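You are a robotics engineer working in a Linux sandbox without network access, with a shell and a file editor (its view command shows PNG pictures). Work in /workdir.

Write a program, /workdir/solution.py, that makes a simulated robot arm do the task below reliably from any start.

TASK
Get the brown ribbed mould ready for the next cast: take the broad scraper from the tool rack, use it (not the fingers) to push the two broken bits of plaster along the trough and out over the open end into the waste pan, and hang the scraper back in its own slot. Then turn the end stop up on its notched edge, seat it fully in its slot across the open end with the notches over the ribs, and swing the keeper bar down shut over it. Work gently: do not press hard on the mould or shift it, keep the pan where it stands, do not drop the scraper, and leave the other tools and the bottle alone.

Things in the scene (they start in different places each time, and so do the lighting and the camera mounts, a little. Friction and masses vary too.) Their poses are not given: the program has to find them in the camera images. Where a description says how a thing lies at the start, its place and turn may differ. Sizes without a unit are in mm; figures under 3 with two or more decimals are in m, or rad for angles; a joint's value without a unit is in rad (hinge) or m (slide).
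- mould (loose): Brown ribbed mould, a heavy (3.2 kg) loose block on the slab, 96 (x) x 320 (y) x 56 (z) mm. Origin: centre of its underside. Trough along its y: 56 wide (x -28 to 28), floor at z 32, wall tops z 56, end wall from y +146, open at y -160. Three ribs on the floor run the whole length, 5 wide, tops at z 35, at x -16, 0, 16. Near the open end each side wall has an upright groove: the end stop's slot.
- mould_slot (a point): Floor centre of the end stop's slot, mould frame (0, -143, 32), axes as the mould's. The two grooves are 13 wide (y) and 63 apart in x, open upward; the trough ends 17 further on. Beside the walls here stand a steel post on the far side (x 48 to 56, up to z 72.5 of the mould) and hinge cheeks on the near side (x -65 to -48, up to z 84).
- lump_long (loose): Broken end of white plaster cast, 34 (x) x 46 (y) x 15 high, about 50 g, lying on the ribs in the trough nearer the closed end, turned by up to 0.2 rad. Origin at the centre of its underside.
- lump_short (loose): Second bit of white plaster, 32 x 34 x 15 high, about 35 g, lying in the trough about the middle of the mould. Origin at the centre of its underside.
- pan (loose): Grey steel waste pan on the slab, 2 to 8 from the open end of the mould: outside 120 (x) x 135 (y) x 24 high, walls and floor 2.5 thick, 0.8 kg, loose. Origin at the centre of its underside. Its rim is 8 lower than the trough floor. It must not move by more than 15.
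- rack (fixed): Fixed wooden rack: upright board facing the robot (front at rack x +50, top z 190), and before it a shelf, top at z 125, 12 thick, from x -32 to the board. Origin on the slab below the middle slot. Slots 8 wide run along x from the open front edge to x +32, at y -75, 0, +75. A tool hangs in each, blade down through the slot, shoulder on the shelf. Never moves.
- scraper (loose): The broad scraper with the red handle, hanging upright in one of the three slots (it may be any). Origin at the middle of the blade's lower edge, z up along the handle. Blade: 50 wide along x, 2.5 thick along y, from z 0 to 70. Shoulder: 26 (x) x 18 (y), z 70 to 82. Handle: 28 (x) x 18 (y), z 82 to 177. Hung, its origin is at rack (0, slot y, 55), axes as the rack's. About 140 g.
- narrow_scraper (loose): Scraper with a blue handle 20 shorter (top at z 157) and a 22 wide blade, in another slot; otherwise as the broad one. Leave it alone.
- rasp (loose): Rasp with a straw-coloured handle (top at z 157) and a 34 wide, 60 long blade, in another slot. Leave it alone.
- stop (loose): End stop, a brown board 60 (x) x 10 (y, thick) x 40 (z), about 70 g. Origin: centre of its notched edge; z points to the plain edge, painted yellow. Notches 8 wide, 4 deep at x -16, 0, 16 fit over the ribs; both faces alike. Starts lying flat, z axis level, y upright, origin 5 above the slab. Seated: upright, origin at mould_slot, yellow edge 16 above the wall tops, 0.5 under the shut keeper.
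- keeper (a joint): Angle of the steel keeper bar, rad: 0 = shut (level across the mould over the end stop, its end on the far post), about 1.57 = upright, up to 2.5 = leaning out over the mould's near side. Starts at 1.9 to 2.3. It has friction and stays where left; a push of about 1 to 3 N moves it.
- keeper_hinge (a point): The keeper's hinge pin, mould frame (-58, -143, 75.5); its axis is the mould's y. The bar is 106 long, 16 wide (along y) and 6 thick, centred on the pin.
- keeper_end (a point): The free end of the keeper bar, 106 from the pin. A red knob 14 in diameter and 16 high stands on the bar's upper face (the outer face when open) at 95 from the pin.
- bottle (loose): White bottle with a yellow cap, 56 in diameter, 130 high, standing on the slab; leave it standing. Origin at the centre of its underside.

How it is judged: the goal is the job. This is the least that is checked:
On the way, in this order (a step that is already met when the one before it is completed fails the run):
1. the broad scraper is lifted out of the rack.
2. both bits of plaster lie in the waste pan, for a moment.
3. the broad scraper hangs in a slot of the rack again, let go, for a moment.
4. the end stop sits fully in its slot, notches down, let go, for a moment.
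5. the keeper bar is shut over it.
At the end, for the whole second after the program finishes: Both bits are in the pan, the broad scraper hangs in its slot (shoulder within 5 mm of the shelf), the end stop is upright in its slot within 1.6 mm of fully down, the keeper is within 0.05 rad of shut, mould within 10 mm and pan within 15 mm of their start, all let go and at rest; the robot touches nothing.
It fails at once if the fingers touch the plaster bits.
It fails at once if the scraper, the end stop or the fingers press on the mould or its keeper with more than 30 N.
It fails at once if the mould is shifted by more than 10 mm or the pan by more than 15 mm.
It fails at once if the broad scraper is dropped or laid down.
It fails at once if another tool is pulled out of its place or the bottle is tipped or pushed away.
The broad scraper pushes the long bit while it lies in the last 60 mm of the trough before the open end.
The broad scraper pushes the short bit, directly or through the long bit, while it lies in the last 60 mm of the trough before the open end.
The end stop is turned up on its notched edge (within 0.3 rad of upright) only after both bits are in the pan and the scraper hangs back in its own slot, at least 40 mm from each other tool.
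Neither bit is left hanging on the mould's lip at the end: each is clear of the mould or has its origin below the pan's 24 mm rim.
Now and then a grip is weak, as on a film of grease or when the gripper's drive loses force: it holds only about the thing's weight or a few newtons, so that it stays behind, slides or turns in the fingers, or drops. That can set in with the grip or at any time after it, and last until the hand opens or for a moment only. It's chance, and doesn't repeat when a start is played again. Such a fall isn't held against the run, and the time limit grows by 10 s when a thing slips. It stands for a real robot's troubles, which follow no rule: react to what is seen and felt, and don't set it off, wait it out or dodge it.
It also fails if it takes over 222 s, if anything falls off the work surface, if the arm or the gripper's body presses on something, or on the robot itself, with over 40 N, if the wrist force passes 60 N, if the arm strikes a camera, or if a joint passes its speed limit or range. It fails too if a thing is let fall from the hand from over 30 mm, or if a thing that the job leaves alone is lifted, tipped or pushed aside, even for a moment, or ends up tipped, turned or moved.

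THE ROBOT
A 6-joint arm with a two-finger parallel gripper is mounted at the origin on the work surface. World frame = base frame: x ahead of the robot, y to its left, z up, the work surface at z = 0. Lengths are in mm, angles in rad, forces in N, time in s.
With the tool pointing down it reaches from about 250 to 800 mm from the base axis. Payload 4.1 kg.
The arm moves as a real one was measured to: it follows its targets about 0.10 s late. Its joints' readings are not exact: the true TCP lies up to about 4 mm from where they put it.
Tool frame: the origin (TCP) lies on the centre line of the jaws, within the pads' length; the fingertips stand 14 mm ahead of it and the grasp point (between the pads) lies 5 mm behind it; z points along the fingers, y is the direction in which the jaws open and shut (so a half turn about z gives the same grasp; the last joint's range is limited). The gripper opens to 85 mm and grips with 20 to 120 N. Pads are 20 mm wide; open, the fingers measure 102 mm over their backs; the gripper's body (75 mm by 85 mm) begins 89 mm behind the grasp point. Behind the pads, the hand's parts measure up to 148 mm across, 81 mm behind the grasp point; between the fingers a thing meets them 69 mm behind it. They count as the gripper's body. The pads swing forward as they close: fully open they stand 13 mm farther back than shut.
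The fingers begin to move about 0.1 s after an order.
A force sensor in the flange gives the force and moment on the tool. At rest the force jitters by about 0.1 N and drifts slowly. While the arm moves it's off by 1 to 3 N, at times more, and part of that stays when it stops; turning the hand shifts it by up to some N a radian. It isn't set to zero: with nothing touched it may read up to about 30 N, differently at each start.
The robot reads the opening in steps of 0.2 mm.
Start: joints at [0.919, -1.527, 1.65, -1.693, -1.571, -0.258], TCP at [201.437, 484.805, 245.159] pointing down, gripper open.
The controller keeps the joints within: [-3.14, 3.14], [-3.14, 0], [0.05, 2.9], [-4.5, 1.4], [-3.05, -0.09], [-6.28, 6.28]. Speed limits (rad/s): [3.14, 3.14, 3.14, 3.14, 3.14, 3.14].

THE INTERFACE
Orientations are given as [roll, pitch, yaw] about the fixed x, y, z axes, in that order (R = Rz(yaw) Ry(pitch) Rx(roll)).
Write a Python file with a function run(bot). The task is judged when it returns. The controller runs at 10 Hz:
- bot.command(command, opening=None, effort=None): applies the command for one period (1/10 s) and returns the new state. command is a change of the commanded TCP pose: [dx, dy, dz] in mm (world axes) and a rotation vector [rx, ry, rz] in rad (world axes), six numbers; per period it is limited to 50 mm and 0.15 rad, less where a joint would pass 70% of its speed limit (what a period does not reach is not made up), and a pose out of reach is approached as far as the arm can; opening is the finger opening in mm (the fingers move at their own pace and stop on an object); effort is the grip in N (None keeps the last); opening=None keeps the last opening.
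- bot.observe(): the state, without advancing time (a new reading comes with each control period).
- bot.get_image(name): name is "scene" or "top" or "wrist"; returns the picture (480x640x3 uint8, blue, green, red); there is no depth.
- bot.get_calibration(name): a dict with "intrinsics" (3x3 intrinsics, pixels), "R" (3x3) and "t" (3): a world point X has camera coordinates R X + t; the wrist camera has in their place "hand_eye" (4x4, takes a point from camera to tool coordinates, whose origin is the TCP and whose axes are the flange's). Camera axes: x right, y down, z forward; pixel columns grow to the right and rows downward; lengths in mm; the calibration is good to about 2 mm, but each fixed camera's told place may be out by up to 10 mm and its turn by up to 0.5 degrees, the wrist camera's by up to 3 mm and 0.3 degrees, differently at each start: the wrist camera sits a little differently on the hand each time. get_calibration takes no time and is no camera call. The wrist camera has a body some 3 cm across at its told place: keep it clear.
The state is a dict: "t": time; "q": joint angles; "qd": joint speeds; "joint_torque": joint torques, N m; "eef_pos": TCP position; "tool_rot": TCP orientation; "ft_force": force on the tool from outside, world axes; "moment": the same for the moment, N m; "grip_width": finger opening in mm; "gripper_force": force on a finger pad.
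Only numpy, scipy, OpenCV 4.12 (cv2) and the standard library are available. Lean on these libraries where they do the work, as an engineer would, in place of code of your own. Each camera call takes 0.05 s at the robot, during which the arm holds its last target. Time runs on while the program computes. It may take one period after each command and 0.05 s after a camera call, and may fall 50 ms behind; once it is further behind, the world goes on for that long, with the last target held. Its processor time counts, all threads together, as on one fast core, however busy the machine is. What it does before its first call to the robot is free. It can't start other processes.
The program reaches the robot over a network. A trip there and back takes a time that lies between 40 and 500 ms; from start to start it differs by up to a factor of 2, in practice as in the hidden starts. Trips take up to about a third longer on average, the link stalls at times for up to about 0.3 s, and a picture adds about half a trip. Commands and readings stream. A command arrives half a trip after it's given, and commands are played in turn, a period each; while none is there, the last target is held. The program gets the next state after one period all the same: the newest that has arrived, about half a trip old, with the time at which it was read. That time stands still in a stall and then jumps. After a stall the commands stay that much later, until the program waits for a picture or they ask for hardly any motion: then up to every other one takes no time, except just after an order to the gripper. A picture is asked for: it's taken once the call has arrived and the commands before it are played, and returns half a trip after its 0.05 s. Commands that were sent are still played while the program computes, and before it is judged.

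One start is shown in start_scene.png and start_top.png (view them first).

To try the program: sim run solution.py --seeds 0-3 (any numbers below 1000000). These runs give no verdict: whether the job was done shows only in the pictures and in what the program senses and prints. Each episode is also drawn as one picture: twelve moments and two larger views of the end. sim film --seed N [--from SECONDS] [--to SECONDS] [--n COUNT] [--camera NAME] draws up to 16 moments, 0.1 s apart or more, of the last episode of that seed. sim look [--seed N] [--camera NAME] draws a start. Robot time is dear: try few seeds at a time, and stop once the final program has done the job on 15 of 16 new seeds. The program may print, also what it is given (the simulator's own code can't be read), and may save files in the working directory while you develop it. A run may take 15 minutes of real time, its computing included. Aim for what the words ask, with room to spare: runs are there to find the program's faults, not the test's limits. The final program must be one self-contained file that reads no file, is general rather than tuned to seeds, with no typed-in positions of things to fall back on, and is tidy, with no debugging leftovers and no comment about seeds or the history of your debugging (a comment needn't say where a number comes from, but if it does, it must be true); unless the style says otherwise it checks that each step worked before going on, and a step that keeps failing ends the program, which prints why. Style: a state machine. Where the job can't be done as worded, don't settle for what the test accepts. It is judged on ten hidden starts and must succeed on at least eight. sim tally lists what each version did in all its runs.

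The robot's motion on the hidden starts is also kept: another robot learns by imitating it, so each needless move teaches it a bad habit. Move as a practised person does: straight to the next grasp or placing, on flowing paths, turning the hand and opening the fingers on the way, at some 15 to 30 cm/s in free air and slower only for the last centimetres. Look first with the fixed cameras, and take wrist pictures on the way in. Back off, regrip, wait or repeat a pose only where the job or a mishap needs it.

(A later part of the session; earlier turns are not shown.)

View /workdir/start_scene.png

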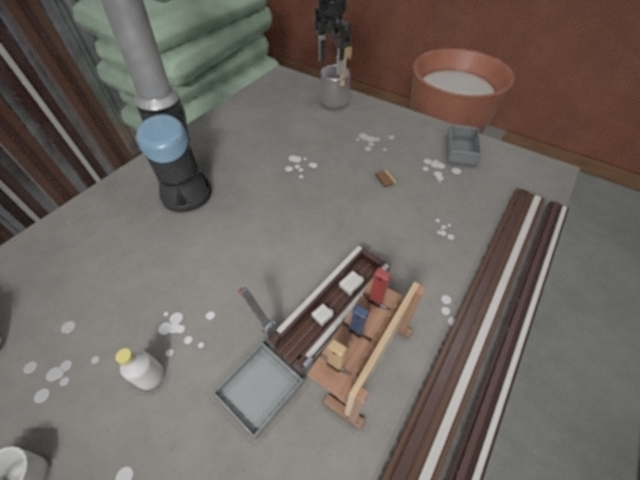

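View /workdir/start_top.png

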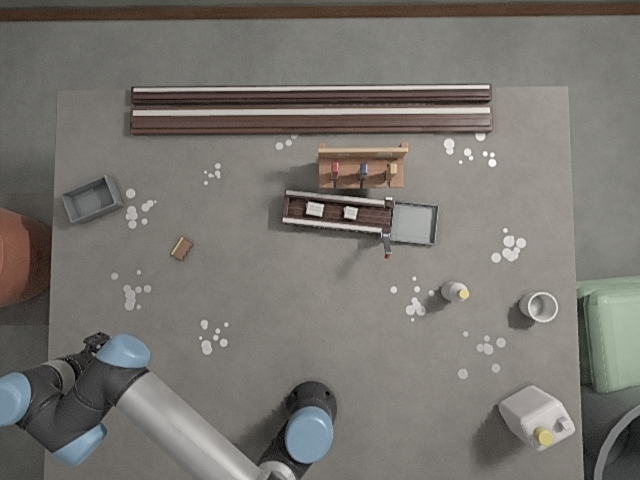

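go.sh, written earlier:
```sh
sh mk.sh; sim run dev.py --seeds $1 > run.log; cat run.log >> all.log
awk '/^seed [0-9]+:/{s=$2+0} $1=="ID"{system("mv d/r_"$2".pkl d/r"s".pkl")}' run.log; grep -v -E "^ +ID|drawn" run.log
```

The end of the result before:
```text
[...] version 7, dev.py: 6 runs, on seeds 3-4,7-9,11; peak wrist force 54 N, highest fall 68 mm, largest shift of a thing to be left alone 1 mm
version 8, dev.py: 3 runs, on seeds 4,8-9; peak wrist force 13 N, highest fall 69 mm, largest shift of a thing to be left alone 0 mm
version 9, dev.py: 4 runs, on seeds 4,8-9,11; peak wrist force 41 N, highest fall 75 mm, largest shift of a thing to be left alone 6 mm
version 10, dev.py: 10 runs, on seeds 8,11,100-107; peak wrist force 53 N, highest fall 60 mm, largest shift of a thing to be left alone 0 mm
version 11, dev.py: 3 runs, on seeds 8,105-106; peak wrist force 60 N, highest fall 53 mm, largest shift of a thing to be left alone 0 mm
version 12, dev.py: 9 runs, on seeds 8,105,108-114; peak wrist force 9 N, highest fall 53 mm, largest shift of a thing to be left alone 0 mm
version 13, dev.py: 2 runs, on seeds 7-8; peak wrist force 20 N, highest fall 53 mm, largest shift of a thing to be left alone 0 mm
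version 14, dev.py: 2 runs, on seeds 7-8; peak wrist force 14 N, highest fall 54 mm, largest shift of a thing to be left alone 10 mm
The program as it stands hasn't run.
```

```bash
cd /workdir && sed -n 292,425p p3.py
```

```bash
cd /workdir && cat p1.py
```

```bash
cd /workdir && cat p2.py; cat dbg.py go.sh
```

```text
        if abs(turn) < 0.028:       # no more than the measurement's own error
            self.scene.hold("scraper", raised(HANDLE_GRASP, slide))
        return None

    def approach_scraper(self):
        scene = self.scene
        self.travel(self.above_slot(), 44)
        scene.look()
        if self.top_shift is None:
            rough = scene["rack"]
            scene.lose("scraper", scene["scraper"][:3, 3])
            grid = {0: span(27, 1.5), 1: span(27, 1.5), 5: span(0.045, 0.015)}
            if not scene.fit("rack", rack_edges(), grid):
                return self.retry("the rack is not where it seemed", self.approach_scraper)
            self.top_shift = frame(*(scene["rack"] - rough)[:3, 3])
            scene.put("mould", self.top_shift @ scene["mould"], ROUGHLY_PLACED)
            self.flat_stop = self.top_shift @ self.flat_stop
        self.expect_hung_scraper()
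        grid = {0: np.arange(-25, 9.0), 1: span(4, 1)}
        if not scene.fit("scraper", handle_edges(scene.eye("scraper")), grid):
            return self.retry("the scraper does not hang in its slot", self.find_scraper)
        return self.approach_stop if self.bits else self.take_scraper

    def take_scraper(self):
        """Lift the scraper out of its slot and carry it over the trough's closed end."""
        arm, scene = self.arm, self.scene
        grasp = placed(scene["rack"] @ DOWN, (scene["scraper"] @ HANDLE_GRASP)[:3, 3])
        if not arm.move(Via(raised(grasp, 68), 150, 15), Via(grasp, 140), guard=8):
            return self.retry("the fingers met the handle", self.approach_scraper)
        if not arm.grip(18, 25):
            arm.release(44)
            return self.retry("the handle is not gripped", self.approach_scraper)
        scene.hold("scraper", HANDLE_GRASP)
        lifted = raised(grasp, CARRYING_HEIGHT - 55)
        arrived = arm.move(Via(lifted, 200, 30), Via(lifted @ frame(-68), blend=15),
                           Via(self.blade_at(128, CARRYING_HEIGHT, -6)), alarm=arm.grip_is_weak)
        return self.scraper_trouble() or (
            self.scrape if arrived else self.retry("the grip gave way", self.return_scraper))

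    def scrape(self):
        """Push both bits along the trough and over its end in one stroke."""
        arm, scene = self.arm, self.scene
        if not self.fit_mould():
            scene.look()
            return self.retry("the mould is not where it seemed", self.scrape)
        if not arm.move(Via(self.blade_at(135, 72), 220, 14),
                        Via(self.blade_at(135, SCRAPING_HEIGHT), 60, 5),
                        Via(self.blade_at(-105, SCRAPING_HEIGHT), 130, 2),
                        Via(self.blade_at(-180, SCRAPING_HEIGHT), 65, 6),
                        Via(self.blade_at(-180, CARRYING_HEIGHT), 220),
                        guard=7, alarm=arm.grip_is_weak):
            return self.retry("the stroke was broken off", self.leave_trough)
        trouble = self.scraper_trouble()
        self.fit_mould()
        mould, solids = scene["mould"], scene.solids(but="mould")
        if not trough_is_clear(scene.view(), mould, solids):
            return trouble or self.retry("plaster is left on the mould", self.leave_trough)
        # The steel pan may glare for one camera.
        self.bits = (bits_in_pan(scene.view(), mould, solids)
                     or bits_in_pan(self.fixed_view("scene"), mould, solids))
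        if trouble or self.bits:
            return trouble or self.return_scraper
        return self.retry("the bits are not both in the pan", self.leave_trough)

    def leave_trough(self):
        """Go back over the closed end for another stroke."""
        arm = self.arm
        trouble = self.scraper_trouble()
        if trouble == self.return_scraper and self.scene.world("scraper")[2, 3] < 37:
            # It has slid down and stands on the ribs: lifted as it is, it would fall.
            arm.release(24)
            arm.grip(18, 25)
        if trouble:
            return trouble
        start = self.blade_at(128, CARRYING_HEIGHT, -6)
        arm.move(Via(at_height(arm.pose, start[2, 3]), 200), Via(start))
        return self.scraper_trouble() or self.scrape

    def return_scraper(self):
        """Carry the scraper over its slot, coming from the slot's open end."""
        arm, scene = self.arm, self.scene
        hung, held = scene["rack"] @ self.slot, inv(scene["scraper"])
        over = at_height(hung, CARRYING_HEIGHT)
        x, y, z = (inv(hung) @ arm.pose @ scene["scraper"])[:3, 3]
        if x > -68 and abs(y) < 6:
            return self.hang_scraper
        vias = [Via(over @ frame(-68) @ held, blend=30), Via(over @ held)]
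        if z + 55 < CARRYING_HEIGHT - 6:
            vias.insert(0, Via(raised(arm.pose, CARRYING_HEIGHT - 55 - z), 200, 10))
        if not arm.move(*vias, alarm=arm.is_empty):
            return self.scraper_trouble() or self.retry("the way to the rack is blocked",
                                                        self.return_scraper)
        trouble = self.scraper_trouble()
        if not arm.holds(18):
            return trouble
        scene.fit("rack", rack_edges())
        return self.hang_scraper

    def hang_scraper(self):
        arm, scene = self.arm, self.scene
        hung = scene["rack"] @ self.slot @ inv(scene["scraper"])
        height = max(arm.pose[2, 3] - hung[2, 3], 12)
        if not arm.move(Via(raised(hung, height), 100, 6), Via(raised(hung, 11), 140, 3),
                        Via(raised(hung, 2.3), 30), guard=6):
            return self.scraper_trouble() or self.retry("the blade missed its slot",
                                                        self.return_scraper)
        arm.release(44)
        self.expect_hung_scraper()
        return self.leave_rack

    def leave_rack(self):
        clear = at_height(self.arm.pose, self.above_slot()[2, 3])
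        if self.bits:
            return partial(self.approach_stop, clear)
        self.arm.move(Via(clear, 200, 15), Via(self.above_slot()))
        return self.approach_scraper

    def find_scraper(self):
        """Pick the fallen scraper up by its handle and bring it upright over its slot."""
        arm, scene = self.arm, self.scene
        pose, hung = self.search("scraper"), scene["rack"] @ self.slot
        if pose is None:
            return self.retry("the fallen scraper is not to be seen", self.approach_scraper)
        picked = self.pick_up("scraper", pose, [(0, 0, z) for z in (135, 150, 120, 163)],
                              [hung, hung @ frame(rz=np.pi)])
        if picked is None:
            return self.retry("the fallen scraper is not gripped", self.find_scraper)
        grasp, width, goal = picked
        if abs(arm.opening - width + 1) > 5:
            arm.release(44)
            return self.retry("the fallen scraper is gripped askew", self.find_scraper)
        x, y, _ = (inv(scene["rack"]) @ pose)[:3, 3]
        under_shelf = x > -60 and abs(y) < 140
        drawn = raised(pose @ frame(z=45 if under_shelf else 0) @ grasp, 35)
```

```text
"""Clear the ribbed mould with the broad scraper, seat its end stop and shut the keeper.

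The top camera gives rough places. Wrist pictures refine them by fitting model
edges in one Kalman filter, which also learns the arm's joint offsets and the
camera's mounting. The arm is stiff and the link slow, so things are placed by
sight and the force reading serves as a guard. Units: mm, rad, N, s.
"""
from collections import Counter, namedtuple
from functools import partial

import cv2
import numpy as np
from numpy.linalg import inv, norm
from scipy.ndimage import gaussian_filter1d
from scipy.optimize import differential_evolution
from scipy.spatial.transform import Rotation

cv2.setNumThreads(1)


class Failure(Exception):
    """The job cannot go on; the message says why."""


# ---------------------------------------------------------------- geometry

def frame(x=0.0, y=0.0, z=0.0, rx=0.0, ry=0.0, rz=0.0):
    """Homogeneous transform from a position and a rotation vector."""
    T = np.eye(4)
    T[:3, :3] = cv2.Rodrigues(np.array([rx, ry, rz], float))[0]
    T[:3, 3] = x, y, z
    return T


def coords(T):
    """Position and rotation vector of a transform."""
    return np.r_[T[:3, 3], Rotation.from_matrix(T[:3, :3]).as_rotvec()]


def apply(T, points):
    return np.asarray(points, float) @ T[:3, :3].T + T[:3, 3]


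def raised(T, dz):
    return frame(z=dz) @ T


def at_height(T, z):
    return raised(T, z - T[2, 3])


def between(A, B, share):
    """The pose a share of the way from A to B."""
    return A @ frame(*share * coords(inv(A) @ B))


def placed(T, position):
    """The orientation of T at another position."""
    return frame(*(np.asarray(position) - T[:3, 3])) @ T


def span(half, step):
    return np.arange(-half, half + step / 2, step)


def lattice(*axes):
    """All combinations of the given values, one in each row."""
    return np.stack(np.meshgrid(*axes), -1).reshape(-1, len(axes))


def corners(box):
    """The corners of a box, which is given by its lowest and its highest corner."""
    return lattice(*np.transpose(box))


def distances(points, solids):
    """Each point's signed distance from the nearest (pose, box) solid."""
    nearest = np.inf
    for pose, box in solids:
        over = abs(apply(inv(pose), points) - np.mean(box, 0)) - np.ptp(box, axis=0) / 2
        gap = norm(np.maximum(over, 0), axis=-1) + np.minimum(over.max(-1), 0)
        nearest = np.minimum(nearest, gap)
    return nearest


# --------------------------------------------------------------------- arm

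PERIOD = 0.1
FAST = 280.0                # mm/s in free air
ACCELERATION = 650.0        # mm/s^2
TURN_RADIUS = 215.0         # mm of path that one radian of turning counts as
LINKS = [frame(a, 0, d, rx=twist) for d, a, twist in (
    (163, 0, np.pi / 2), (0, -425, 0), (0, -392, 0),
    (134, 0, np.pi / 2), (100, 0, -np.pi / 2))] + [frame(z=294.53, rz=-np.pi / 2)]
BASE = frame(rz=np.pi)
JOINT_RANGE = np.array([[-3.14, -3.14, 0.05, -4.5, -3.05, -6.28],
                        [3.14, 0.0, 2.9, 1.4, -0.09, 6.28]])
WRIST_REACH = 875.0         # from the base axis, with the elbow still well bent
JOINT_STEP = 0.19           # rad per period, under the controller's limit
FORCE_DRIFT = 5.0           # N by which the reading may shift per radian of turning
BACKLASH = np.array([0.6, 0.45, 0.3, 0.6, 0.6, 2.0]) * 1e-3
DOWN = frame(rx=np.pi)      # tool pointing down, jaws along y

Via = namedtuple("Via", "pose speed blend", defaults=(FAST, 40.0))


def link_frames(q):
    frames = [BASE]
    for c, s, link in zip(np.cos(q), np.sin(q), LINKS):
        turn = np.array([[c, -s, 0, 0], [s, c, 0, 0], [0, 0, 1, 0], [0, 0, 0, 1]])
        frames.append(frames[-1] @ turn @ link)
    return np.array(frames)


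def forward(q):
    return link_frames(q)[-1]


def inverse(T, q):
    """Joint angles near q that give the tool pose T, or None."""
    for _ in range(12):
        F = link_frames(q)
        error = np.r_[T[:3, 3] - F[-1, :3, 3], coords(T @ inv(F[-1]))[3:]]
        if norm(error[:3]) < 1e-3 and norm(error[3:]) < 1e-5:
            inside = (q > JOINT_RANGE[0] + 0.05) & (q < JOINT_RANGE[1] - 0.05)
            return q if inside.all() else None
        axes = F[:6, :3, 2]
        jacobian = np.c_[np.cross(axes, F[-1, :3, 3] - F[:6, :3, 3]), axes].T
        q = q + np.clip(np.linalg.solve(jacobian, error), -0.4, 0.4)
    return None


def tip_reach(opening):
    """How far the fingertips stand ahead of the TCP."""
    return np.sqrt(57.5 ** 2 - (opening / 2 - 5.7) ** 2) - 43.2


def finger_boxes(opening):
    """The fingers and their links as boxes in the tool frame."""
    w, tip = opening / 2, tip_reach(opening)
    boxes = []
    for x, y0, y1, z0, z1 in ((11, w + 0.5, w + 8.5, tip - 38, tip),
                              (19, w + 2, w + 15, -80, tip - 38),
                              (14, w + 2, w + 32, -80, tip - 44),
                              (14, 20, 62 + w / 4, -104, -72)):
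        boxes += [((-x, y0, z0), (x, y1, z1)), ((-x, -y1, z0), (x, -y0, z1))]
    return boxes


def trajectory(start, vias):
    """Poses, one per period, along a path with rounded corners from rest to rest."""
    nodes = []
    for T in [start] + [via.pose for via in vias]:
        turn = Rotation.from_matrix(T[:3, :3]).as_quat() * 2 * TURN_RADIUS
        if nodes and turn @ nodes[-1][3:] < 0:
            turn = -turn
        nodes.append(np.r_[T[:3, 3], turn])
    u = np.linspace(0, 1, 41)[1:, None]
    points, limit = [nodes[0]], [0.0]
    for i, via in enumerate(vias, 1):
        enter = corner = leave = nodes[i]
        next_speed = via.speed
        if i < len(vias):
            enter, leave = (corner + d * min(0.5, via.blend / max(norm(d), 1e-6))
                            for d in (nodes[i - 1] - corner, nodes[i + 1] - corner))
            next_speed = vias[i].speed
        points += list(points[-1] + u * (enter - points[-1]))
        points += list((1 - u) ** 2 * enter + 2 * u * (1 - u) * corner + u ** 2 * leave)
        limit += [via.speed] * 60 + [next_speed] * 20
    points, limit = np.array(points), np.array(limit)
    keep = np.r_[True, norm(np.diff(points, axis=0), axis=1) > 1e-5]
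    points, limit = points[keep], limit[keep]
    if len(points) < 3:
        return [vias[-1].pose]
    d = np.diff(points, axis=0)
    ds = np.maximum(norm(d[:, :3], axis=1), norm(d[:, 3:], axis=1))
    bend = 2 * norm(np.diff(d / ds[:, None], axis=0), axis=1) / (ds[1:] + ds[:-1])
    speed = np.minimum(limit, np.r_[0, np.sqrt(2 * ACCELERATION / (bend + 1e-9)), 0])
    for i in range(len(ds)):
        speed[i + 1] = min(speed[i + 1], np.sqrt(speed[i] ** 2 + 2 * ACCELERATION * ds[i]))
    for i in reversed(range(len(ds))):
        speed[i] = min(speed[i], np.sqrt(speed[i + 1] ** 2 + 2 * ACCELERATION * ds[i]))
    time = np.r_[0, np.cumsum(2 * ds / (speed[1:] + speed[:-1]))]
    ticks = np.linspace(0, time[-1], int(np.ceil(time[-1] / PERIOD)) + 1)[1:]
    samples = np.transpose([np.interp(ticks, time, column) for column in points.T])
    return [frame(*s[:3], *Rotation.from_quat(s[3:]).as_rotvec()) for s in samples]


class Arm:
    """Moves the true tool pose, allowing for joint offsets and backlash."""

    def __init__(self, bot):
        self.bot = bot
        self.state = bot.observe()
        self.target = np.array(self.state["q"])     # commanded joint angles
        self.slack = self.target.copy()             # the same behind the backlash
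        self.offsets = np.zeros(6)
        self.order = (None, None)
        self.force_before_grip = None               # closing the fingers loads the sensor
        self.last_held = self.pose[:3, 3]           # where the pads last felt something

    @property
    def pose(self):
        return forward(self.slack + self.offsets)

    @property
    def opening(self):
        return self.state["grip_width"]

    @property
    def force(self):
        return np.array(self.state["ft_force"])

    def set_fingers(self, opening, effort=None):
        """The order goes out with the next command."""
        self.order = (opening, effort)

    def step(self, q):
        """Spend one period on reaching the true joint angles q."""
        target = q - self.offsets + self.target - self.slack
        A, B = forward(self.target), forward(target)
        change = np.r_[B[:3, 3] - A[:3, 3], coords(B @ inv(A))[3:]]
        self.state = self.bot.command(change.tolist(), *self.order)
        self.order = (None, None)
        if self.state["gripper_force"] > 0.5 and self.opening > 5:
            self.last_held = np.array(self.state["eef_pos"])
        self.target = target
        self.slack = np.clip(self.slack, target - BACKLASH, target + BACKLASH)

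    def hold(self):
        self.step(self.slack + self.offsets)

    def plan(self, vias):
        """Joint angles for each period of a move, or None if it is out of reach."""
        path = [self.slack + self.offsets]
        for T in trajectory(self.pose, vias):
            q = inverse(T, path[-1])
            if q is None:
                return None
            parts = int(abs(q - path[-1]).max() / JOINT_STEP) + 1
            path += list(np.linspace(path[-1], q, parts + 1)[1:])
        return np.array(path)

    def move(self, *vias, guard=15.0, alarm=None, opening=None):
        """Follow a path and say whether its end was reached.

        If the force changes by more than guard, the arm goes back along the path
        to just before the contact. It brakes when alarm() turns true. The fingers
        take the given opening halfway.
        """
        path = self.plan(vias)
        if path is None:
            raise Failure("a pose is out of the arm's reach")
        rest = self.force if self.force_before_grip is None else self.force_before_grip
        start, self.force_before_grip = self.pose, None
        for i in range(1, len(path)):
            if opening is not None and i == len(path) // 2:
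                self.set_fingers(opening)
            self.step(path[i])
            turned = norm(coords(inv(start) @ self.pose)[3:])
            if norm(self.force - rest) > guard + FORCE_DRIFT * turned:
                #DBG print('GUARD', self.state['t'], self.force - rest)
                self.back_off(path[:i + 1])
                return False
            #DBG LOG['margin'] = min(LOG.get('margin', (99,)), (round(guard + FORCE_DRIFT * turned - norm(self.force - rest), 1), guard, self.state['t']))
            if alarm and alarm():
                ahead = path[min(i + 1, len(path) - 1)]
                for q in np.linspace(path[i], ahead, 4)[2:]:
                    self.step(q)
                return False
        return True

    def back_off(self, path):
        """Retrace a path to before the last reading, and wait until the readings show it."""
        felt = norm(path - self.offsets - self.state["q"], axis=1).argmin()
        for q in path[max(felt - 3, 0):-1][::-1]:
            self.step(q)
        for waited in range(12):
            self.hold()
            if waited > 2 and abs(self.target - self.state["q"]).max() < 2e-4:
                break

    def grip(self, width, effort):
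        """Close the fingers; say whether they hold something this wide."""
        self.set_fingers(0.0, effort)
        self.force_before_grip = self.force
        for _ in range(20):
            self.hold()
            if not self.grip_is_weak() or self.opening < width / 2:
                break
        return self.holds(width) and not self.grip_is_weak()

    def holds(self, width):
        return abs(self.opening - width) < 3 + width / 15

    def grip_is_weak(self):
        return self.state["gripper_force"] < 10

    def is_empty(self):
        return self.opening < 5

    def release(self, opening):
        self.set_fingers(opening)
        clear = min(self.opening + 4, opening - 1)
        for _ in range(20):
            self.hold()
            if self.opening > clear:
                return
        raise Failure("the fingers do not open")

    def picture(self, name):
        image = self.bot.get_image(name)
        self.state = self.bot.observe()
        return image.astype(np.float32)


# ------------------------------------------------------------------ vision

LIGHT = np.float32([0.114, 0.587, 0.299])   # weights of blue, green and red
WARM = np.float32([-1, 0, 1])
RED = np.float32([1, -2, 1])
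YELLOW = np.float32([-1, 1.5, -0.5])

# A straight edge from a to b, across which the tint rises in the direction
# "inward". It is measured at count points and trusted to about sigma pixels.
Edge = namedtuple("Edge", "a b inward tint count sigma")


class View:
    """A picture with its camera's intrinsics and pose."""

    def __init__(self, image, K, pose):
        self.image, self.K, self.pose = image, K, pose

    def project(self, points):
        p = apply(inv(self.pose), points) @ self.K.T
        return p[..., :2] / np.maximum(p[..., 2:], 1.0)

    def sample(self, pixels):
        return cv2.remap(self.image, pixels.astype(np.float32), None, cv2.INTER_LINEAR,
                         borderMode=cv2.BORDER_REPLICATE)

    def point_at(self, pixel, z):
        """Where the ray through a pixel comes to height z."""
        eye, ray = self.pose[:3, 3], self.pose[:3, :3] @ inv(self.K) @ (*pixel, 1)
        return eye + ray * (z - eye[2]) / ray[2]

    def plan(self, plane, xs, ys):
        """The picture laid on a frame's xy plane: a row for each y, a column for each x."""
        X, Y = np.meshgrid(xs, ys)
        return self.sample(self.project(apply(plane, np.dstack([X, Y, 0 * X]))))

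    def sees(self, points, solids):
        """Which points are in the picture and behind none of the (pose, box) solids."""
        pixels = self.project(points)
        seen = ((pixels > 6) & (pixels < np.array(self.image.shape[1::-1]) - 6)).all(1)
        for pose, box in solids:
            eye = apply(inv(pose), self.pose[:3, 3])
            rays = apply(inv(pose), points) - eye
            cuts = (np.array(box)[:, None] - eye) / (rays + 1e-9)
            seen &= cuts.min(0).max(1) > np.minimum(cuts.max(0).min(1), 0.99)
        return seen


class Outline:
    """Points along a list of edges."""

    def __init__(self, edges):
        self.edge = np.repeat(np.arange(len(edges)), [e.count for e in edges])
        self.points = np.vstack([np.linspace(e.a, e.b, e.count) for e in edges])
        along = np.array([np.subtract(e.b, e.a) for e in edges], float)
        self.along = (along / norm(along, axis=1, keepdims=True))[self.edge]
        self.inward = np.array([e.inward for e in edges], float)[self.edge]
        self.tint = np.array([e.tint for e in edges])[self.edge]
        self.sigma = np.array([e.sigma for e in edges])[self.edge]
        self.share = np.array([min(1.0, 2 / e.count) for e in edges])[self.edge]

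    def slopes(self, view, pose, reach):
        """Each point's pixel, its edge normal, and the tint's slope along that normal."""
        pixels, ahead, inside = (view.project(apply(pose, self.points + d))
                                 for d in (0, self.along, self.inward))
        tangent = (ahead - pixels) / (norm(ahead - pixels, axis=1, keepdims=True) + 1e-9)
        normal = tangent[:, ::-1] * (-1, 1)
        normal *= np.sign(((inside - pixels) * normal).sum(1, keepdims=True))
        steps = np.arange(-2 * reach - 4, 2 * reach + 5) / 2
        lines = pixels[:, None] + steps[:, None] * normal[:, None]
        colour = np.mean([view.sample(lines + k * tangent[:, None]) for k in range(-2, 3)], 0)
        slope = 2 * gaussian_filter1d(colour, 1.4, axis=1, order=1)[:, 4:-4]
        tinted = (slope * self.tint[:, None]).sum(2)
        plain = norm(slope, axis=2) / np.sqrt(3)
        return pixels, normal, np.where(self.tint.any(1)[:, None], tinted, plain)


class Scene:
    """Kalman filter over the things' poses and the errors of arm and wrist camera."""

    BLOCKS = ("mount", "joints", "jitter", "hand", "rack", "mould", "scraper", "stop",
              "keeper")

    def __init__(self, arm):
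        self.arm = arm
        calibration = arm.bot.get_calibration("wrist")
        self.K = np.array(calibration["intrinsics"])
        self.hand_eye = np.array(calibration["hand_eye"])
        self.index = {name: np.arange(6) + 6 * i for i, name in enumerate(self.BLOCKS)}
        self.x = np.zeros(6 * len(self.BLOCKS))
        self.P = np.zeros((len(self.x), len(self.x)))
        self.base, self.pivot, self.in_hand = {}, {}, {}
        self.lost = set()
        self.image = self.q = None
        self.reset("mount", [1.8] * 3 + [0.003] * 3)
        self.reset("joints", [0.002, 0.003, 0.004, 0.004, 0.003, 0.008])
        self.hold("hand", np.eye(4))

    def reset(self, name, sigma):
        i = self.index[name]
        self.x[i] = self.P[i] = self.P[:, i] = 0
        self.P[i, i] = np.square(sigma)

    def put(self, name, pose, sigma, in_hand=False, pivot=(0, 0, 0)):
        """Start a thing afresh at a pose in the world, or in the tool frame.

        sigma is the doubt in shifts along its own axes and in turns about the pivot.
        """
        self.base[name], self.in_hand[name] = pose @ frame(*pivot), in_hand
        self.pivot[name] = inv(frame(*pivot))
        self.lost.discard(name)
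        self.reset(name, sigma)

    def hold(self, name, grasp):
        """Take a thing to be in the hand, with the tool at this pose in its frame."""
        self.put(name, inv(grasp), np.zeros(6), in_hand=True)

    def lose(self, name, near):
        """Know no more of a thing than that it is somewhere near a point."""
        self.put(name, frame(*near), np.zeros(6))
        self.lost.add(name)

    def __getitem__(self, name):
        """A thing's pose: in the tool frame while it is held, else in the world."""
        return self.base[name] @ frame(*self.x[self.index[name]]) @ self.pivot[name]

    def loosen(self, name, sigma):
        """Allow for a thing having moved."""
        self.P[self.index[name], self.index[name]] += np.square(sigma)

    def doubt(self, name):
        """The standard deviation of a thing's place along its x."""
        return np.sqrt(np.diag(self.P)[self.index[name][0]])

    def tool(self):
        return forward(self.q + self.x[self.index["joints"]] + self.x[self.index["jitter"]])

    def world(self, name):
        return self.tool() @ self[name] if self.in_hand[name] else self[name]

    def view(self):
        mount = self.hand_eye @ frame(*self.x[self.index["mount"]])
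        return View(self.image, self.K, self.tool() @ mount)

    def eye(self, name):
        """The camera's place in a thing's frame."""
        return apply(inv(self.world(name)), self.view().pose[:3, 3])

    def look(self):
        """Take a wrist picture once the arm has caught up with its target."""
        self.arm.hold()
        self.image = self.arm.picture("wrist")
        self.q = self.arm.slack
        #DBG LOG.setdefault('lag', []).append(norm((forward(self.arm.target) - forward(self.arm.state['q']))[:3, 3]))
        self.reset("jitter", [0.00025] * 6)

    def solids(self, but=None):
        shapes = dict(SHAPES, hand=finger_boxes(self.arm.opening))
        return [(pose, box) for name in self.base if name != but and name not in self.lost
                for pose in [self.world(name)] for box in shapes[name]]

    def jacobian(self, name, points, normal, columns):
        """The points' pixel positions across their edges, and their derivatives."""
        def across():
            return (self.view().project(apply(self.world(name), points)) * normal).sum(1)
        value, J = across(), np.zeros((len(points), len(self.x)))
        for i in columns:
            if self.P[i, i] > 0:
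                self.x[i] += 1e-5
                J[:, i] = (across() - value) / 1e-5
                self.x[i] -= 1e-5
        return value, J

    def search(self, name, outline, seen, grid):
        """Move a thing to the best of a grid of offsets, given as {axis: values}.

        For the hand, which cannot move in the tool frame, the camera is moved.
        """
        reach, columns = 60, self.index["mount" if name == "hand" else name][list(grid)]
        _, normal, slope = outline.slopes(self.view(), self.world(name), reach)
        score = gaussian_filter1d(np.tanh(np.maximum(slope, -4) / 18), 3, axis=1)
        score[:, [0, -1]] = 0
        J = self.jacobian(name, outline.points, normal, columns)[1][:, columns]
        offsets = lattice(*grid.values())
        bins = np.clip(np.rint(2 * (J @ offsets.T + reach)), 0, 4 * reach).astype(int)
        total = (seen * np.sqrt(outline.share)) @ np.take_along_axis(score, bins, 1)
        self.x[columns] += offsets[total.argmax()]

    def fit(self, name, edges, grid=None, need=0.5):
        """Fit a thing's edges to the last picture; keep the result if enough agree."""
        outline, prior = Outline(edges), self.x.copy()
        solids = self.solids(but=name)
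        columns = np.concatenate([self.index[k] for k in ("mount", "joints", name)])

        def visible():
            return self.view().sees(apply(self.world(name), outline.points), solids)

        if grid:
            self.search(name, outline, visible(), grid)
        for reach in (5, 3, 2):
            seen = visible()
            _, normal, slope = outline.slopes(self.view(), self.world(name), reach)
            peak = slope[:, 1:-1].argmax(1) + 1
            a, b, c = (slope[np.arange(len(peak)), peak + k] for k in (-1, 0, 1))
            good = seen & (b > 2.0) & (b >= a) & (b >= c)
            gap = np.where(good, (peak + (a - c) / (2 * (a - 2 * b + c) - 1e-9)) / 2 - reach, 0)
            J = self.jacobian(name, outline.points, normal, columns)[1]
            J[:, self.index["jitter"]] = J[:, self.index["joints"]]
            innovation, residual = gap + J @ (self.x - prior), gap
            for scale in (reach, reach / 2, 1, 1):
                trust = 1 / (1 + (residual / (2 * scale * outline.sigma)) ** 2)
                JW = J.T * good * trust * outline.share / outline.sigma ** 2
                P = np.linalg.solve(np.eye(len(prior)) + self.P @ JW @ J, self.P)
                change = P @ JW @ innovation
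                residual = innovation - J @ change
            self.x = prior + change
        agree = good & (abs(residual) < 0.5 + 2 * outline.sigma)
        #DBG self.dbg(name, outline, seen, agree, residual, good, change, P)
        if agree.sum() < max(need * seen.sum(), 6):
            self.x = prior
            return False
        self.P = (P + P.T) / 2
        self.arm.offsets = self.x[self.index["joints"]]
        return True
```

```text
# -------------------------------------------------------------- the things

ANY = np.zeros(3, np.float32)       # tint of an edge that may have any contrast
HANDLE = ((-14, -8.5, 88), (14, 8.5, 177))      # the part that looks red
SHAPES = {
    "mould": [((-48, -160, 0), (48, 160, 35)), ((-48, -160, 0), (-28, 160, 56)),
              ((28, -160, 0), (48, 160, 56)), ((-48, 146, 0), (48, 160, 56)),
              ((48, -153, 0), (56, -133, 72.5)), ((-65, -156, 0), (-48, -130, 84))],
    "rack": [((-32, -117, 113), (50, 117, 125)), ((50, -118, 0), (75, 118, 190))],
    "scraper": [((-14, -9, 70), (14, 9, 177)), ((-25, -1.25, 0), (25, 1.25, 70))],
    "stop": [((-30, -5, 0), (30, 5, 40))],
    "keeper": [((0, -8, -3), (106, 8, 3)), ((88, -7, 3), (102, 7, 19))],
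}
# The pan's floor and walls in the mould's frame, widened by the play in its place.
PAN = [((-66, -304, 0), (66, -160, 2.5)), ((-66, -304, 0), (-52, -160, 24)),
       ((52, -304, 0), (66, -160, 24)), ((-66, -304, 0), (66, -294, 24)),
       ((-66, -171, 0), (66, -160, 24))]
SLAB = (np.eye(4), ((-2000, -2000, -2000), (2000, 2000, 0)))
FLAT = frame(0, -20, 5, rx=-np.pi / 2)  # the stop lying flat, about its middle
SLOT = frame(0, -143, 32)
HINGE = frame(-58, -143, 75.5)
BAND = 35.0                         # where the stop's yellow paint begins


def finger_edges(opening):
    z, edges = tip_reach(opening), []
    for s in (-1, 1):
        y = s * (opening / 2 + 0.1)
        back = y + s * 6.75
        edges += [Edge((-7, y, z), (7, y, z), (0, -s, 0), LIGHT, 6, 0.25),
                  Edge((10.6, y + 2 * s, z), (10.6, y + 5 * s, z), (0, 0, 1), LIGHT, 3, 0.35),
                  Edge((10.6, back, z - 4), (10.6, back, z - 28), (0, s, 0), LIGHT, 6, 0.4)]
    return edges


def mould_edges():
    """The white strips on the side walls."""
    z, edges = 56.3, []
    for s in (-1, 1):
        for y0, y1 in ((-129, -70), (-64, 30), (38, 152)):
            edges += [Edge((s * 35.2, y0, z), (s * 35.2, y1, z), (s, 0, 0), LIGHT, 10, 0.12),
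                      Edge((s * 46.8, y0, z), (s * 46.8, y1, z), (-s, 0, 0), LIGHT, 4, 0.4)]
        edges += [Edge((s * 38.5, y, z), (s * 43.5, y, z), (0, -np.sign(y), 0), LIGHT, 3, 0.2)
                  for y in (-133.1, 157.5)]
    return edges


def rack_edges():
    """The shelf's outline and the top of the board."""
    edges = [Edge((50, -105, 190), (50, 105, 190), (1, 0, 0), LIGHT, 14, 0.4)]
    for s in (-1, 1):
        edges += [Edge((-26, s * 117, 125), (28, s * 117, 125), (0, -s, 0), WARM, 8, 0.4),
                  Edge((53, s * 117, 190), (70, s * 117, 190), (0, -s, 0), WARM, 4, 0.4),
                  Edge((-32, s * 20, 125), (-32, s * 55, 125), (1, 0, 0), WARM, 6, 0.4),
                  Edge((-32, s * 95, 125), (-32, s * 112, 125), (1, 0, 0), WARM, 3, 0.4)]
    return edges


def handle_edges(eye):
    """The outline of the scraper's rounded red handle as seen from eye."""
    radius, edges = 3.0, []
    centre, half = np.mean(HANDLE, 0), np.ptp(HANDLE, axis=0) / 2 - radius
    for axis in range(3):
        along, u, v = np.roll(np.eye(3), -axis, 0)
        for m, n in ((u, v), (u, -v), (-u, v), (-u, -v)):
            middle = centre + (m + n) * half
            out = np.cross(along, eye - middle)
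            out *= np.sign(out @ (m + n)) / norm(out)
            if min(out @ m, out @ n) >= 0:
                point, span = middle + radius * out, 0.85 * half * along
                count, sigma = (8, 0.7) if axis == 2 else (5, 0.4)
                edges.append(Edge(point - span, point + span, -out, RED, count, sigma))
    return edges


def blade_edges():
    """The blade's outline, seen from its flat side."""
    sides = [Edge((s * 25, 0, 8), (s * 25, 0, 50), (-s, 0, 0), ANY, 6, 0.5) for s in (-1, 1)]
    return sides + [Edge((-20, 0, 0), (20, 0, 0), (0, 0, 1), ANY, 8, 0.5)]


def stop_face_edges(eye):
    """The stop's face turned to eye, with its teeth and its yellow band."""
    y = 5 * np.sign(eye[1])
    edges = [Edge((-24, y, BAND), (24, y, BAND), (0, 0, 1), LIGHT, 10, 0.25),
             Edge((-24, y, 40), (24, y, 40), (0, 0, -1), LIGHT, 10, 0.25)]
    for s in (-1, 1):
        edges += [Edge((s * 30, y, 3), (s * 30, y, 31), (-s, 0, 0), ANY, 10, 0.25),
                  Edge((s * 22.5, y, 0), (s * 27.5, y, 0), (0, 0, 1), ANY, 3, 0.6)]
    return edges


def stop_top_edges():
    """The outline of the stop's yellow edge, seen from above its end at -x."""
    x, y, z, tint, edges = 30.25, 5.25, 40.2, LIGHT + YELLOW, []
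    for s in (-1, 1):
        end = z if s > 0 else z - 2     # some of the paint on the near end shows too
        edges += [Edge((-27, s * y, z), (-15, s * y, z), (0, -s, 0), tint, 4, 0.4),
                  Edge((15, s * y, z), (27, s * y, z), (0, -s, 0), tint, 4, 0.6),
                  Edge((s * x, -3, end), (s * x, 3, end), (-s, 0, 0), tint, 8, 0.35)]
    return edges


def knob_edges():
    """The outer rim of the red on the knob's top."""
    turns = np.linspace(-1.2, 1.2, 9)
    rim = np.c_[95 + 6.2 * np.cos(turns), 6.2 * np.sin(turns), np.full(9, 19.0)]
    return [Edge(a, b, (95, 0, 19) - a, RED, 2, 0.5) for a, b in zip(rim, rim[1:])]


def slab_plan(view, z, xs, ys):
    """A plan view at height z, with colours relative to the slab's."""
    image = view.plan(frame(z=z), xs, ys)
    return image / np.median(image[::4, ::4].reshape(-1, 3), 0)


def find_pattern(view, z, patches, turns, warmth, what):
    """Where a pattern of coloured rectangles at height z lies within the arm's reach."""
    def features(image):
        return np.dstack([image @ LIGHT, warmth * (image @ WARM)])

    step = 4.0
    xs, ys = np.arange(200, 880, step), np.arange(-520, 520, step)
    image = features(slab_plan(view, z, xs, ys))
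    half = (np.abs([p[:2] for p in patches]).max((0, 1)) // step + (8, 4)).astype(int)
    grid = step * np.dstack(np.meshgrid(*(np.arange(-h, h + 1) for h in half)))
    found = []
    for turn in turns:
        local = grid @ frame(rz=turn)[:2, :2]
        pattern = np.ones(grid.shape[:2] + (3,), np.float32)
        for low, high, colour in patches:
            pattern[((local >= low) & (local <= high)).all(2)] = colour
        match = cv2.matchTemplate(image, features(pattern), cv2.TM_CCOEFF_NORMED)
        _, score, _, (i, j) = cv2.minMaxLoc(match)
        found.append((score, xs[i + half[0]], ys[j + half[1]], turn))
    score, x, y, turn = max(found)
    #DBG print(what, np.round(max(found), 2))
    if score < 0.3:
        raise Failure(f"the {what} is not to be seen")
    return frame(x, y, rz=turn)


def find_mould(view):
    patches = [((-48, -160), (48, 160), (0.42, 0.43, 0.58)),
               ((-47, -133), (-35, 158), 1.4), ((35, -133), (47, 158), 1.4)]
    return find_pattern(view, 56, patches, np.linspace(-0.44, 0.44, 23), 0.5, "mould")


def find_rack(view):
    patches = [((-32, -117), (60, 117), (0.6, 0.75, 1.05)),
               ((60, -122), (80, 122), (0.9, 1.15, 1.35))]
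    return find_pattern(view, 125, patches, np.linspace(-0.25, 0.25, 11), 4.0, "rack")


def slot_redness(view, rack):
    """How red the handle is in each of the rack's slots, by the slot's y."""
    span = np.arange(-24, 25, 2.0)
    return {y: cv2.blur(view.plan(rack @ frame(0, y, 220), span, span) @ RED, (7, 5)).max()
            for y in (-75, 0, 75)}


def find_flat_stop(view, xs, ys, rack):
    """The pose of the stop if it lies flat on this part of the slab, else None."""
    image = slab_plan(view, 10, xs, ys)
    warm = cv2.GaussianBlur(image @ WARM, (0, 0), 1)
    count, labels, stats, _ = cv2.connectedComponentsWithStats(np.uint8(warm > 0.125))
    found = []
    for i in range(1, count):
        if not 1500 < stats[i, cv2.CC_STAT_AREA] * (xs[1] - xs[0]) ** 2 < 4200:
            continue
        rows, columns = np.nonzero(labels == i)
        points = np.float32(np.c_[xs[columns], ys[rows]])
        centre, (w, h), angle = cv2.minAreaRect(points)
        turn = np.radians(angle) + (0 if w > h else np.pi / 2)
        yellow = image[rows, columns] @ (YELLOW + WARM / 2)
        if (points - centre) @ (-np.sin(turn), np.cos(turn)) @ (yellow - yellow.mean()) < 0:
            turn += np.pi
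        misfit = np.hypot(max(w, h) - 62, min(w, h) - 43)
        x, y, _ = apply(inv(rack), (*centre, 0))
        if misfit < 14 and (x < -40 or abs(y) > 150):
            found.append((misfit, *centre, turn))
    #DBG print('stop', np.round(found, 2))
    if not found:
        return None
    _, x, y, turn = min(found)
    return frame(x, y, rz=turn) @ FLAT


def mould_plan(view, mould, solids, z, xs, ys):
    """A plan view in the mould's frame, and which of its points are in sight."""
    points = apply(mould, lattice(xs, ys, [z]))
    return (view.plan(mould @ frame(z=z), xs, ys),
            view.sees(points, solids).reshape(len(ys), len(xs)))


def without_specks(mask):
    return cv2.morphologyEx(np.uint8(mask), cv2.MORPH_OPEN, np.ones((5, 7)))


def trough_is_clear(view, mould, solids):
    """Whether nothing in the trough or on its lip is nearly as light as the white strips."""
    strip, seen = mould_plan(view, mould, solids, 56, (-41, 41), np.arange(-125, 0))
    white = np.median(strip[seen], 0)
    trough, seen = mould_plan(view, mould, solids, 42, span(25, 1), np.arange(-158, 140))
    #DBG print('left', without_specks(seen & (trough / white @ LIGHT > 0.72)).sum(), np.percentile((trough / white @ LIGHT)[seen], 99).round(2))
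    return without_specks(seen & (trough / white @ LIGHT > 0.72)).sum() < 60


def bits_in_pan(view, mould, solids):
    """The box round the plaster in the pan, if there is more than the short bit's worth."""
    xs, ys = span(58, 1), np.arange(-295, -165)
    pan, seen = mould_plan(view, mould, solids, 15, xs, ys)
    if not seen.any():
        return None
    plaster = without_specks(seen & (pan / np.median(pan[seen], 0) @ (LIGHT + 2 * WARM) > 1.14))
    #DBG print('bits', plaster.sum())
    if plaster.sum() < 1300:
        return None
    rows, columns = np.nonzero(plaster)
    x, y = xs[columns], ys[rows]
    return (x.min() - 2, y.min() - 2, 0), (x.max() + 2, y.max() + 2, 34)


def keeper_frame(mould, angle):
    """At the hinge pin, x along the bar and z out of its upper face."""
    return mould @ HINGE @ frame(ry=-angle)


def open_keeper_angle(view, mould):
    """The open keeper's rough angle, from its red knob.

    If the bar hides the knob, the widest angle is given, so that a push begun
    behind it meets the keeper wherever that stands.
    """
    narrowest, widest = 1.9, 2.3
    angles = np.arange(narrowest - 0.25, widest + 0.25, 0.01)
    knob = corners(((92, -4, 8), (98, 4, 15)))
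    points = np.array([apply(keeper_frame(mould, a), knob) for a in angles])
    red = (view.sample(view.project(points)) @ RED).mean(1)
    #DBG print('keeper red', red.max(), np.median(red))
    if red.max() - np.median(red) < 12:
        return widest
    angle = np.average(angles, weights=np.maximum(red - 0.6 * red.max(), 0))
    return np.clip(angle, narrowest, widest)


# ------------------------------------------------------------ fallen things

# The boxes of each thing that have a colour of their own, as in colour_maps.
PAINT = {"scraper": [((-14, -9, 83), (14, 9, 177)), ((-13, -9, 70), (13, 9, 83))],
         "stop": [((-30, -5, 1), (30, 5, BAND)), ((-30, -5, BAND), (30, 5, 40))]}


def colour_maps(name, view, ignored):
    """A view whose channels say, from -1 to 1, where each of a thing's colours shows.

    ignored holds the corners of something else that has like colours.
    """
    image = cv2.GaussianBlur(view.image, (0, 0), 1.0)
    pixels = image[:280:4, ::4].reshape(-1, 3)
    image /= np.median(pixels[np.ptp(pixels, axis=1) < 0.12 * pixels.mean(1)], 0)
    if name == "scraper":
        maps = [(image @ RED - 0.29) / 0.1,
                np.minimum((0.6 - image @ LIGHT) / 0.1, (0.07 - image @ WARM) / 0.04)]
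    else:
        wood = np.minimum((image[..., 1] - image[..., 0] - 0.06) / 0.025,
                          (cv2.GaussianBlur(image @ LIGHT, (0, 0), 2.5) - 0.62) / 0.1)
        yellow = (image @ YELLOW - 0.11) / 0.05
        maps = [np.minimum(wood, -yellow), np.minimum(wood, yellow)]
    for channel in maps:
        cv2.fillConvexPoly(channel, cv2.convexHull(np.int32(view.project(ignored))), -1)
    return View(np.clip(np.dstack(maps), -1, 1), view.K, view.pose)


def spot(colours, near):
    """The place of the sizeable patch of a thing's main colour that is nearest to a point."""
    mask = without_specks(colours.image[..., 0] > 0)
    _, _, stats, centres = cv2.connectedComponentsWithStats(mask)
    areas = stats[1:, cv2.CC_STAT_AREA]
    places = [(colours.point_at(centre, 35), area) for centre, area in zip(centres[1:], areas)
              if 200 < area < 9000]
    return min(places, key=lambda p: (norm((p[0] - near)[:2]) + 100) / np.sqrt(p[1]),
               default=(None,))[0]


def locate(name, views, near, solids):
    """The pose near a point in which a thing best covers its colours in these views."""
    samples = []
    for colour, (low, high) in enumerate(np.array(PAINT[name], float)):
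        for axis, side in lattice((0, 1, 2), (-1, 1)):
            counts = np.clip((high - low) // 5, 2, 11).astype(int)
            counts[axis] = 1
            points = low + lattice(*((np.arange(n) + 0.5) / n for n in counts)) * (high - low)
            points[:, axis] = (high if side > 0 else low)[axis]
            normal, area = side * np.eye(3)[axis], np.delete((high - low) / counts, axis).prod()
            if normal @ (np.mean(PAINT[name][1 - colour], 0) - points[0]) < 0:
                samples += [(point, normal * area, colour) for point in points]
    points, normals, colours = map(np.array, zip(*samples))
    centre = np.mean(PAINT[name][0], 0)

    def cost(population):
        turns = Rotation.from_rotvec(population[3:].T).inv().as_matrix()
        places = population[:3].T[:, None]
        world, facing = (points - centre) @ turns + places, normals @ turns
        gaps = distances((corners(PAINT[name][0]) - centre) @ turns + places, solids)
        total = 30 * np.maximum(-gaps - 1, 0).sum(1)
        for view in views:
            rays = view.pose[:3, 3] - places
            area = np.maximum((facing * rays).sum(2), 0) / norm(rays, axis=2)
            match = view.sample(view.project(world))[:, np.arange(len(points)), colours]
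            total -= (area * match).sum(1)
        return total

    bounds = [(c - 45, c + 45) for c in near[:2]] + [(3, 115)] + [(-np.pi, np.pi)] * 3
    runs = [differential_evolution(cost, bounds, popsize=14, maxiter=55, tol=0.003, seed=start,
                                   recombination=0.9, mutation=(0.4, 0.8), polish=False,
                                   vectorized=True, updating="deferred") for start in range(4)]
    best = min(runs, key=lambda result: result.fun)
    #DBG print('locate', np.round([r.fun for r in runs]), best.x[:3], frame(*best.x)[2, :3])
    return frame(*best.x) @ frame(*-centre) if best.fun < -700 else None



import pickle, hashlib, traceback
np.set_printoptions(precision=2,suppress=True,linewidth=200)
FAULT=eval(open('fault.txt').read())
LOG={'pics':[],'fits':[],'st':[]}
def _dbg(self,name,o,seen,agree,res,good,change,P):
    i=self.index[name]; k=np.array([1,1,1,1e3,1e3,1e3])
    print('  fit %.1f'%self.arm.state['t'],name,'%d/%d'%(agree.sum(),seen.sum()),'d',change[i]*k,'sd',np.sqrt(abs(np.diag(P)[i]))[:3],'res %.2f'%np.median(abs(res[good])) if good.any() else '', 'J',self.x[6:12]*1e3 if name=='mould' else '')
    LOG['fits'].append((len(LOG['pics'])-1,name,self.view().project(apply(self.world(name),o.points)),seen,agree,res,good,o.edge,self.view().pose,self.world(name)))
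Scene.dbg=_dbg
class Spy:
    def __init__(s,b): s.b=b; s.n=0; s.k=0
    def command(s,c,o=None,e=None):
        if o==0 and e: s.n+=1; s.k=0
        s.k+=1; f=FAULT.get('at')
        if f and s.n==f[0]:
            if s.k==f[1]: o=s.b.observe()['grip_width']+f[3]; print('INJECT',s.b.observe()['t'])
            if s.k==f[1]+f[2]: o=0
        r=s.b.command(c,o,e); LOG['st'].append((c,o,r)); return r
    def observe(s): return s.b.observe()
    def get_calibration(s,n): LOG[n]=s.b.get_calibration(n); return LOG[n]
    def get_image(s,n):
        im=s.b.get_image(n); LOG['pics'].append((n,im,s.b.observe())); return im
_run=run
def run(bot):
    try: _run(Spy(bot))
    except Exception: print(traceback.format_exc())
    finally:
        h=hashlib.md5(LOG['pics'][0][1].tobytes()).hexdigest()[:6]; print('margin',*LOG.get('margin',())); print('ID',h); pickle.dump(LOG,open('d/r_%s.pkl'%h,'wb'))
sh mk.sh; sim run dev.py --seeds $1 > run.log; cat run.log >> all.log
awk '/^seed [0-9]+:/{s=$2+0} $1=="ID"{system("mv d/r_"$2".pkl d/r"s".pkl")}' run.log; grep -v -E "^ +ID|drawn" run.log
```

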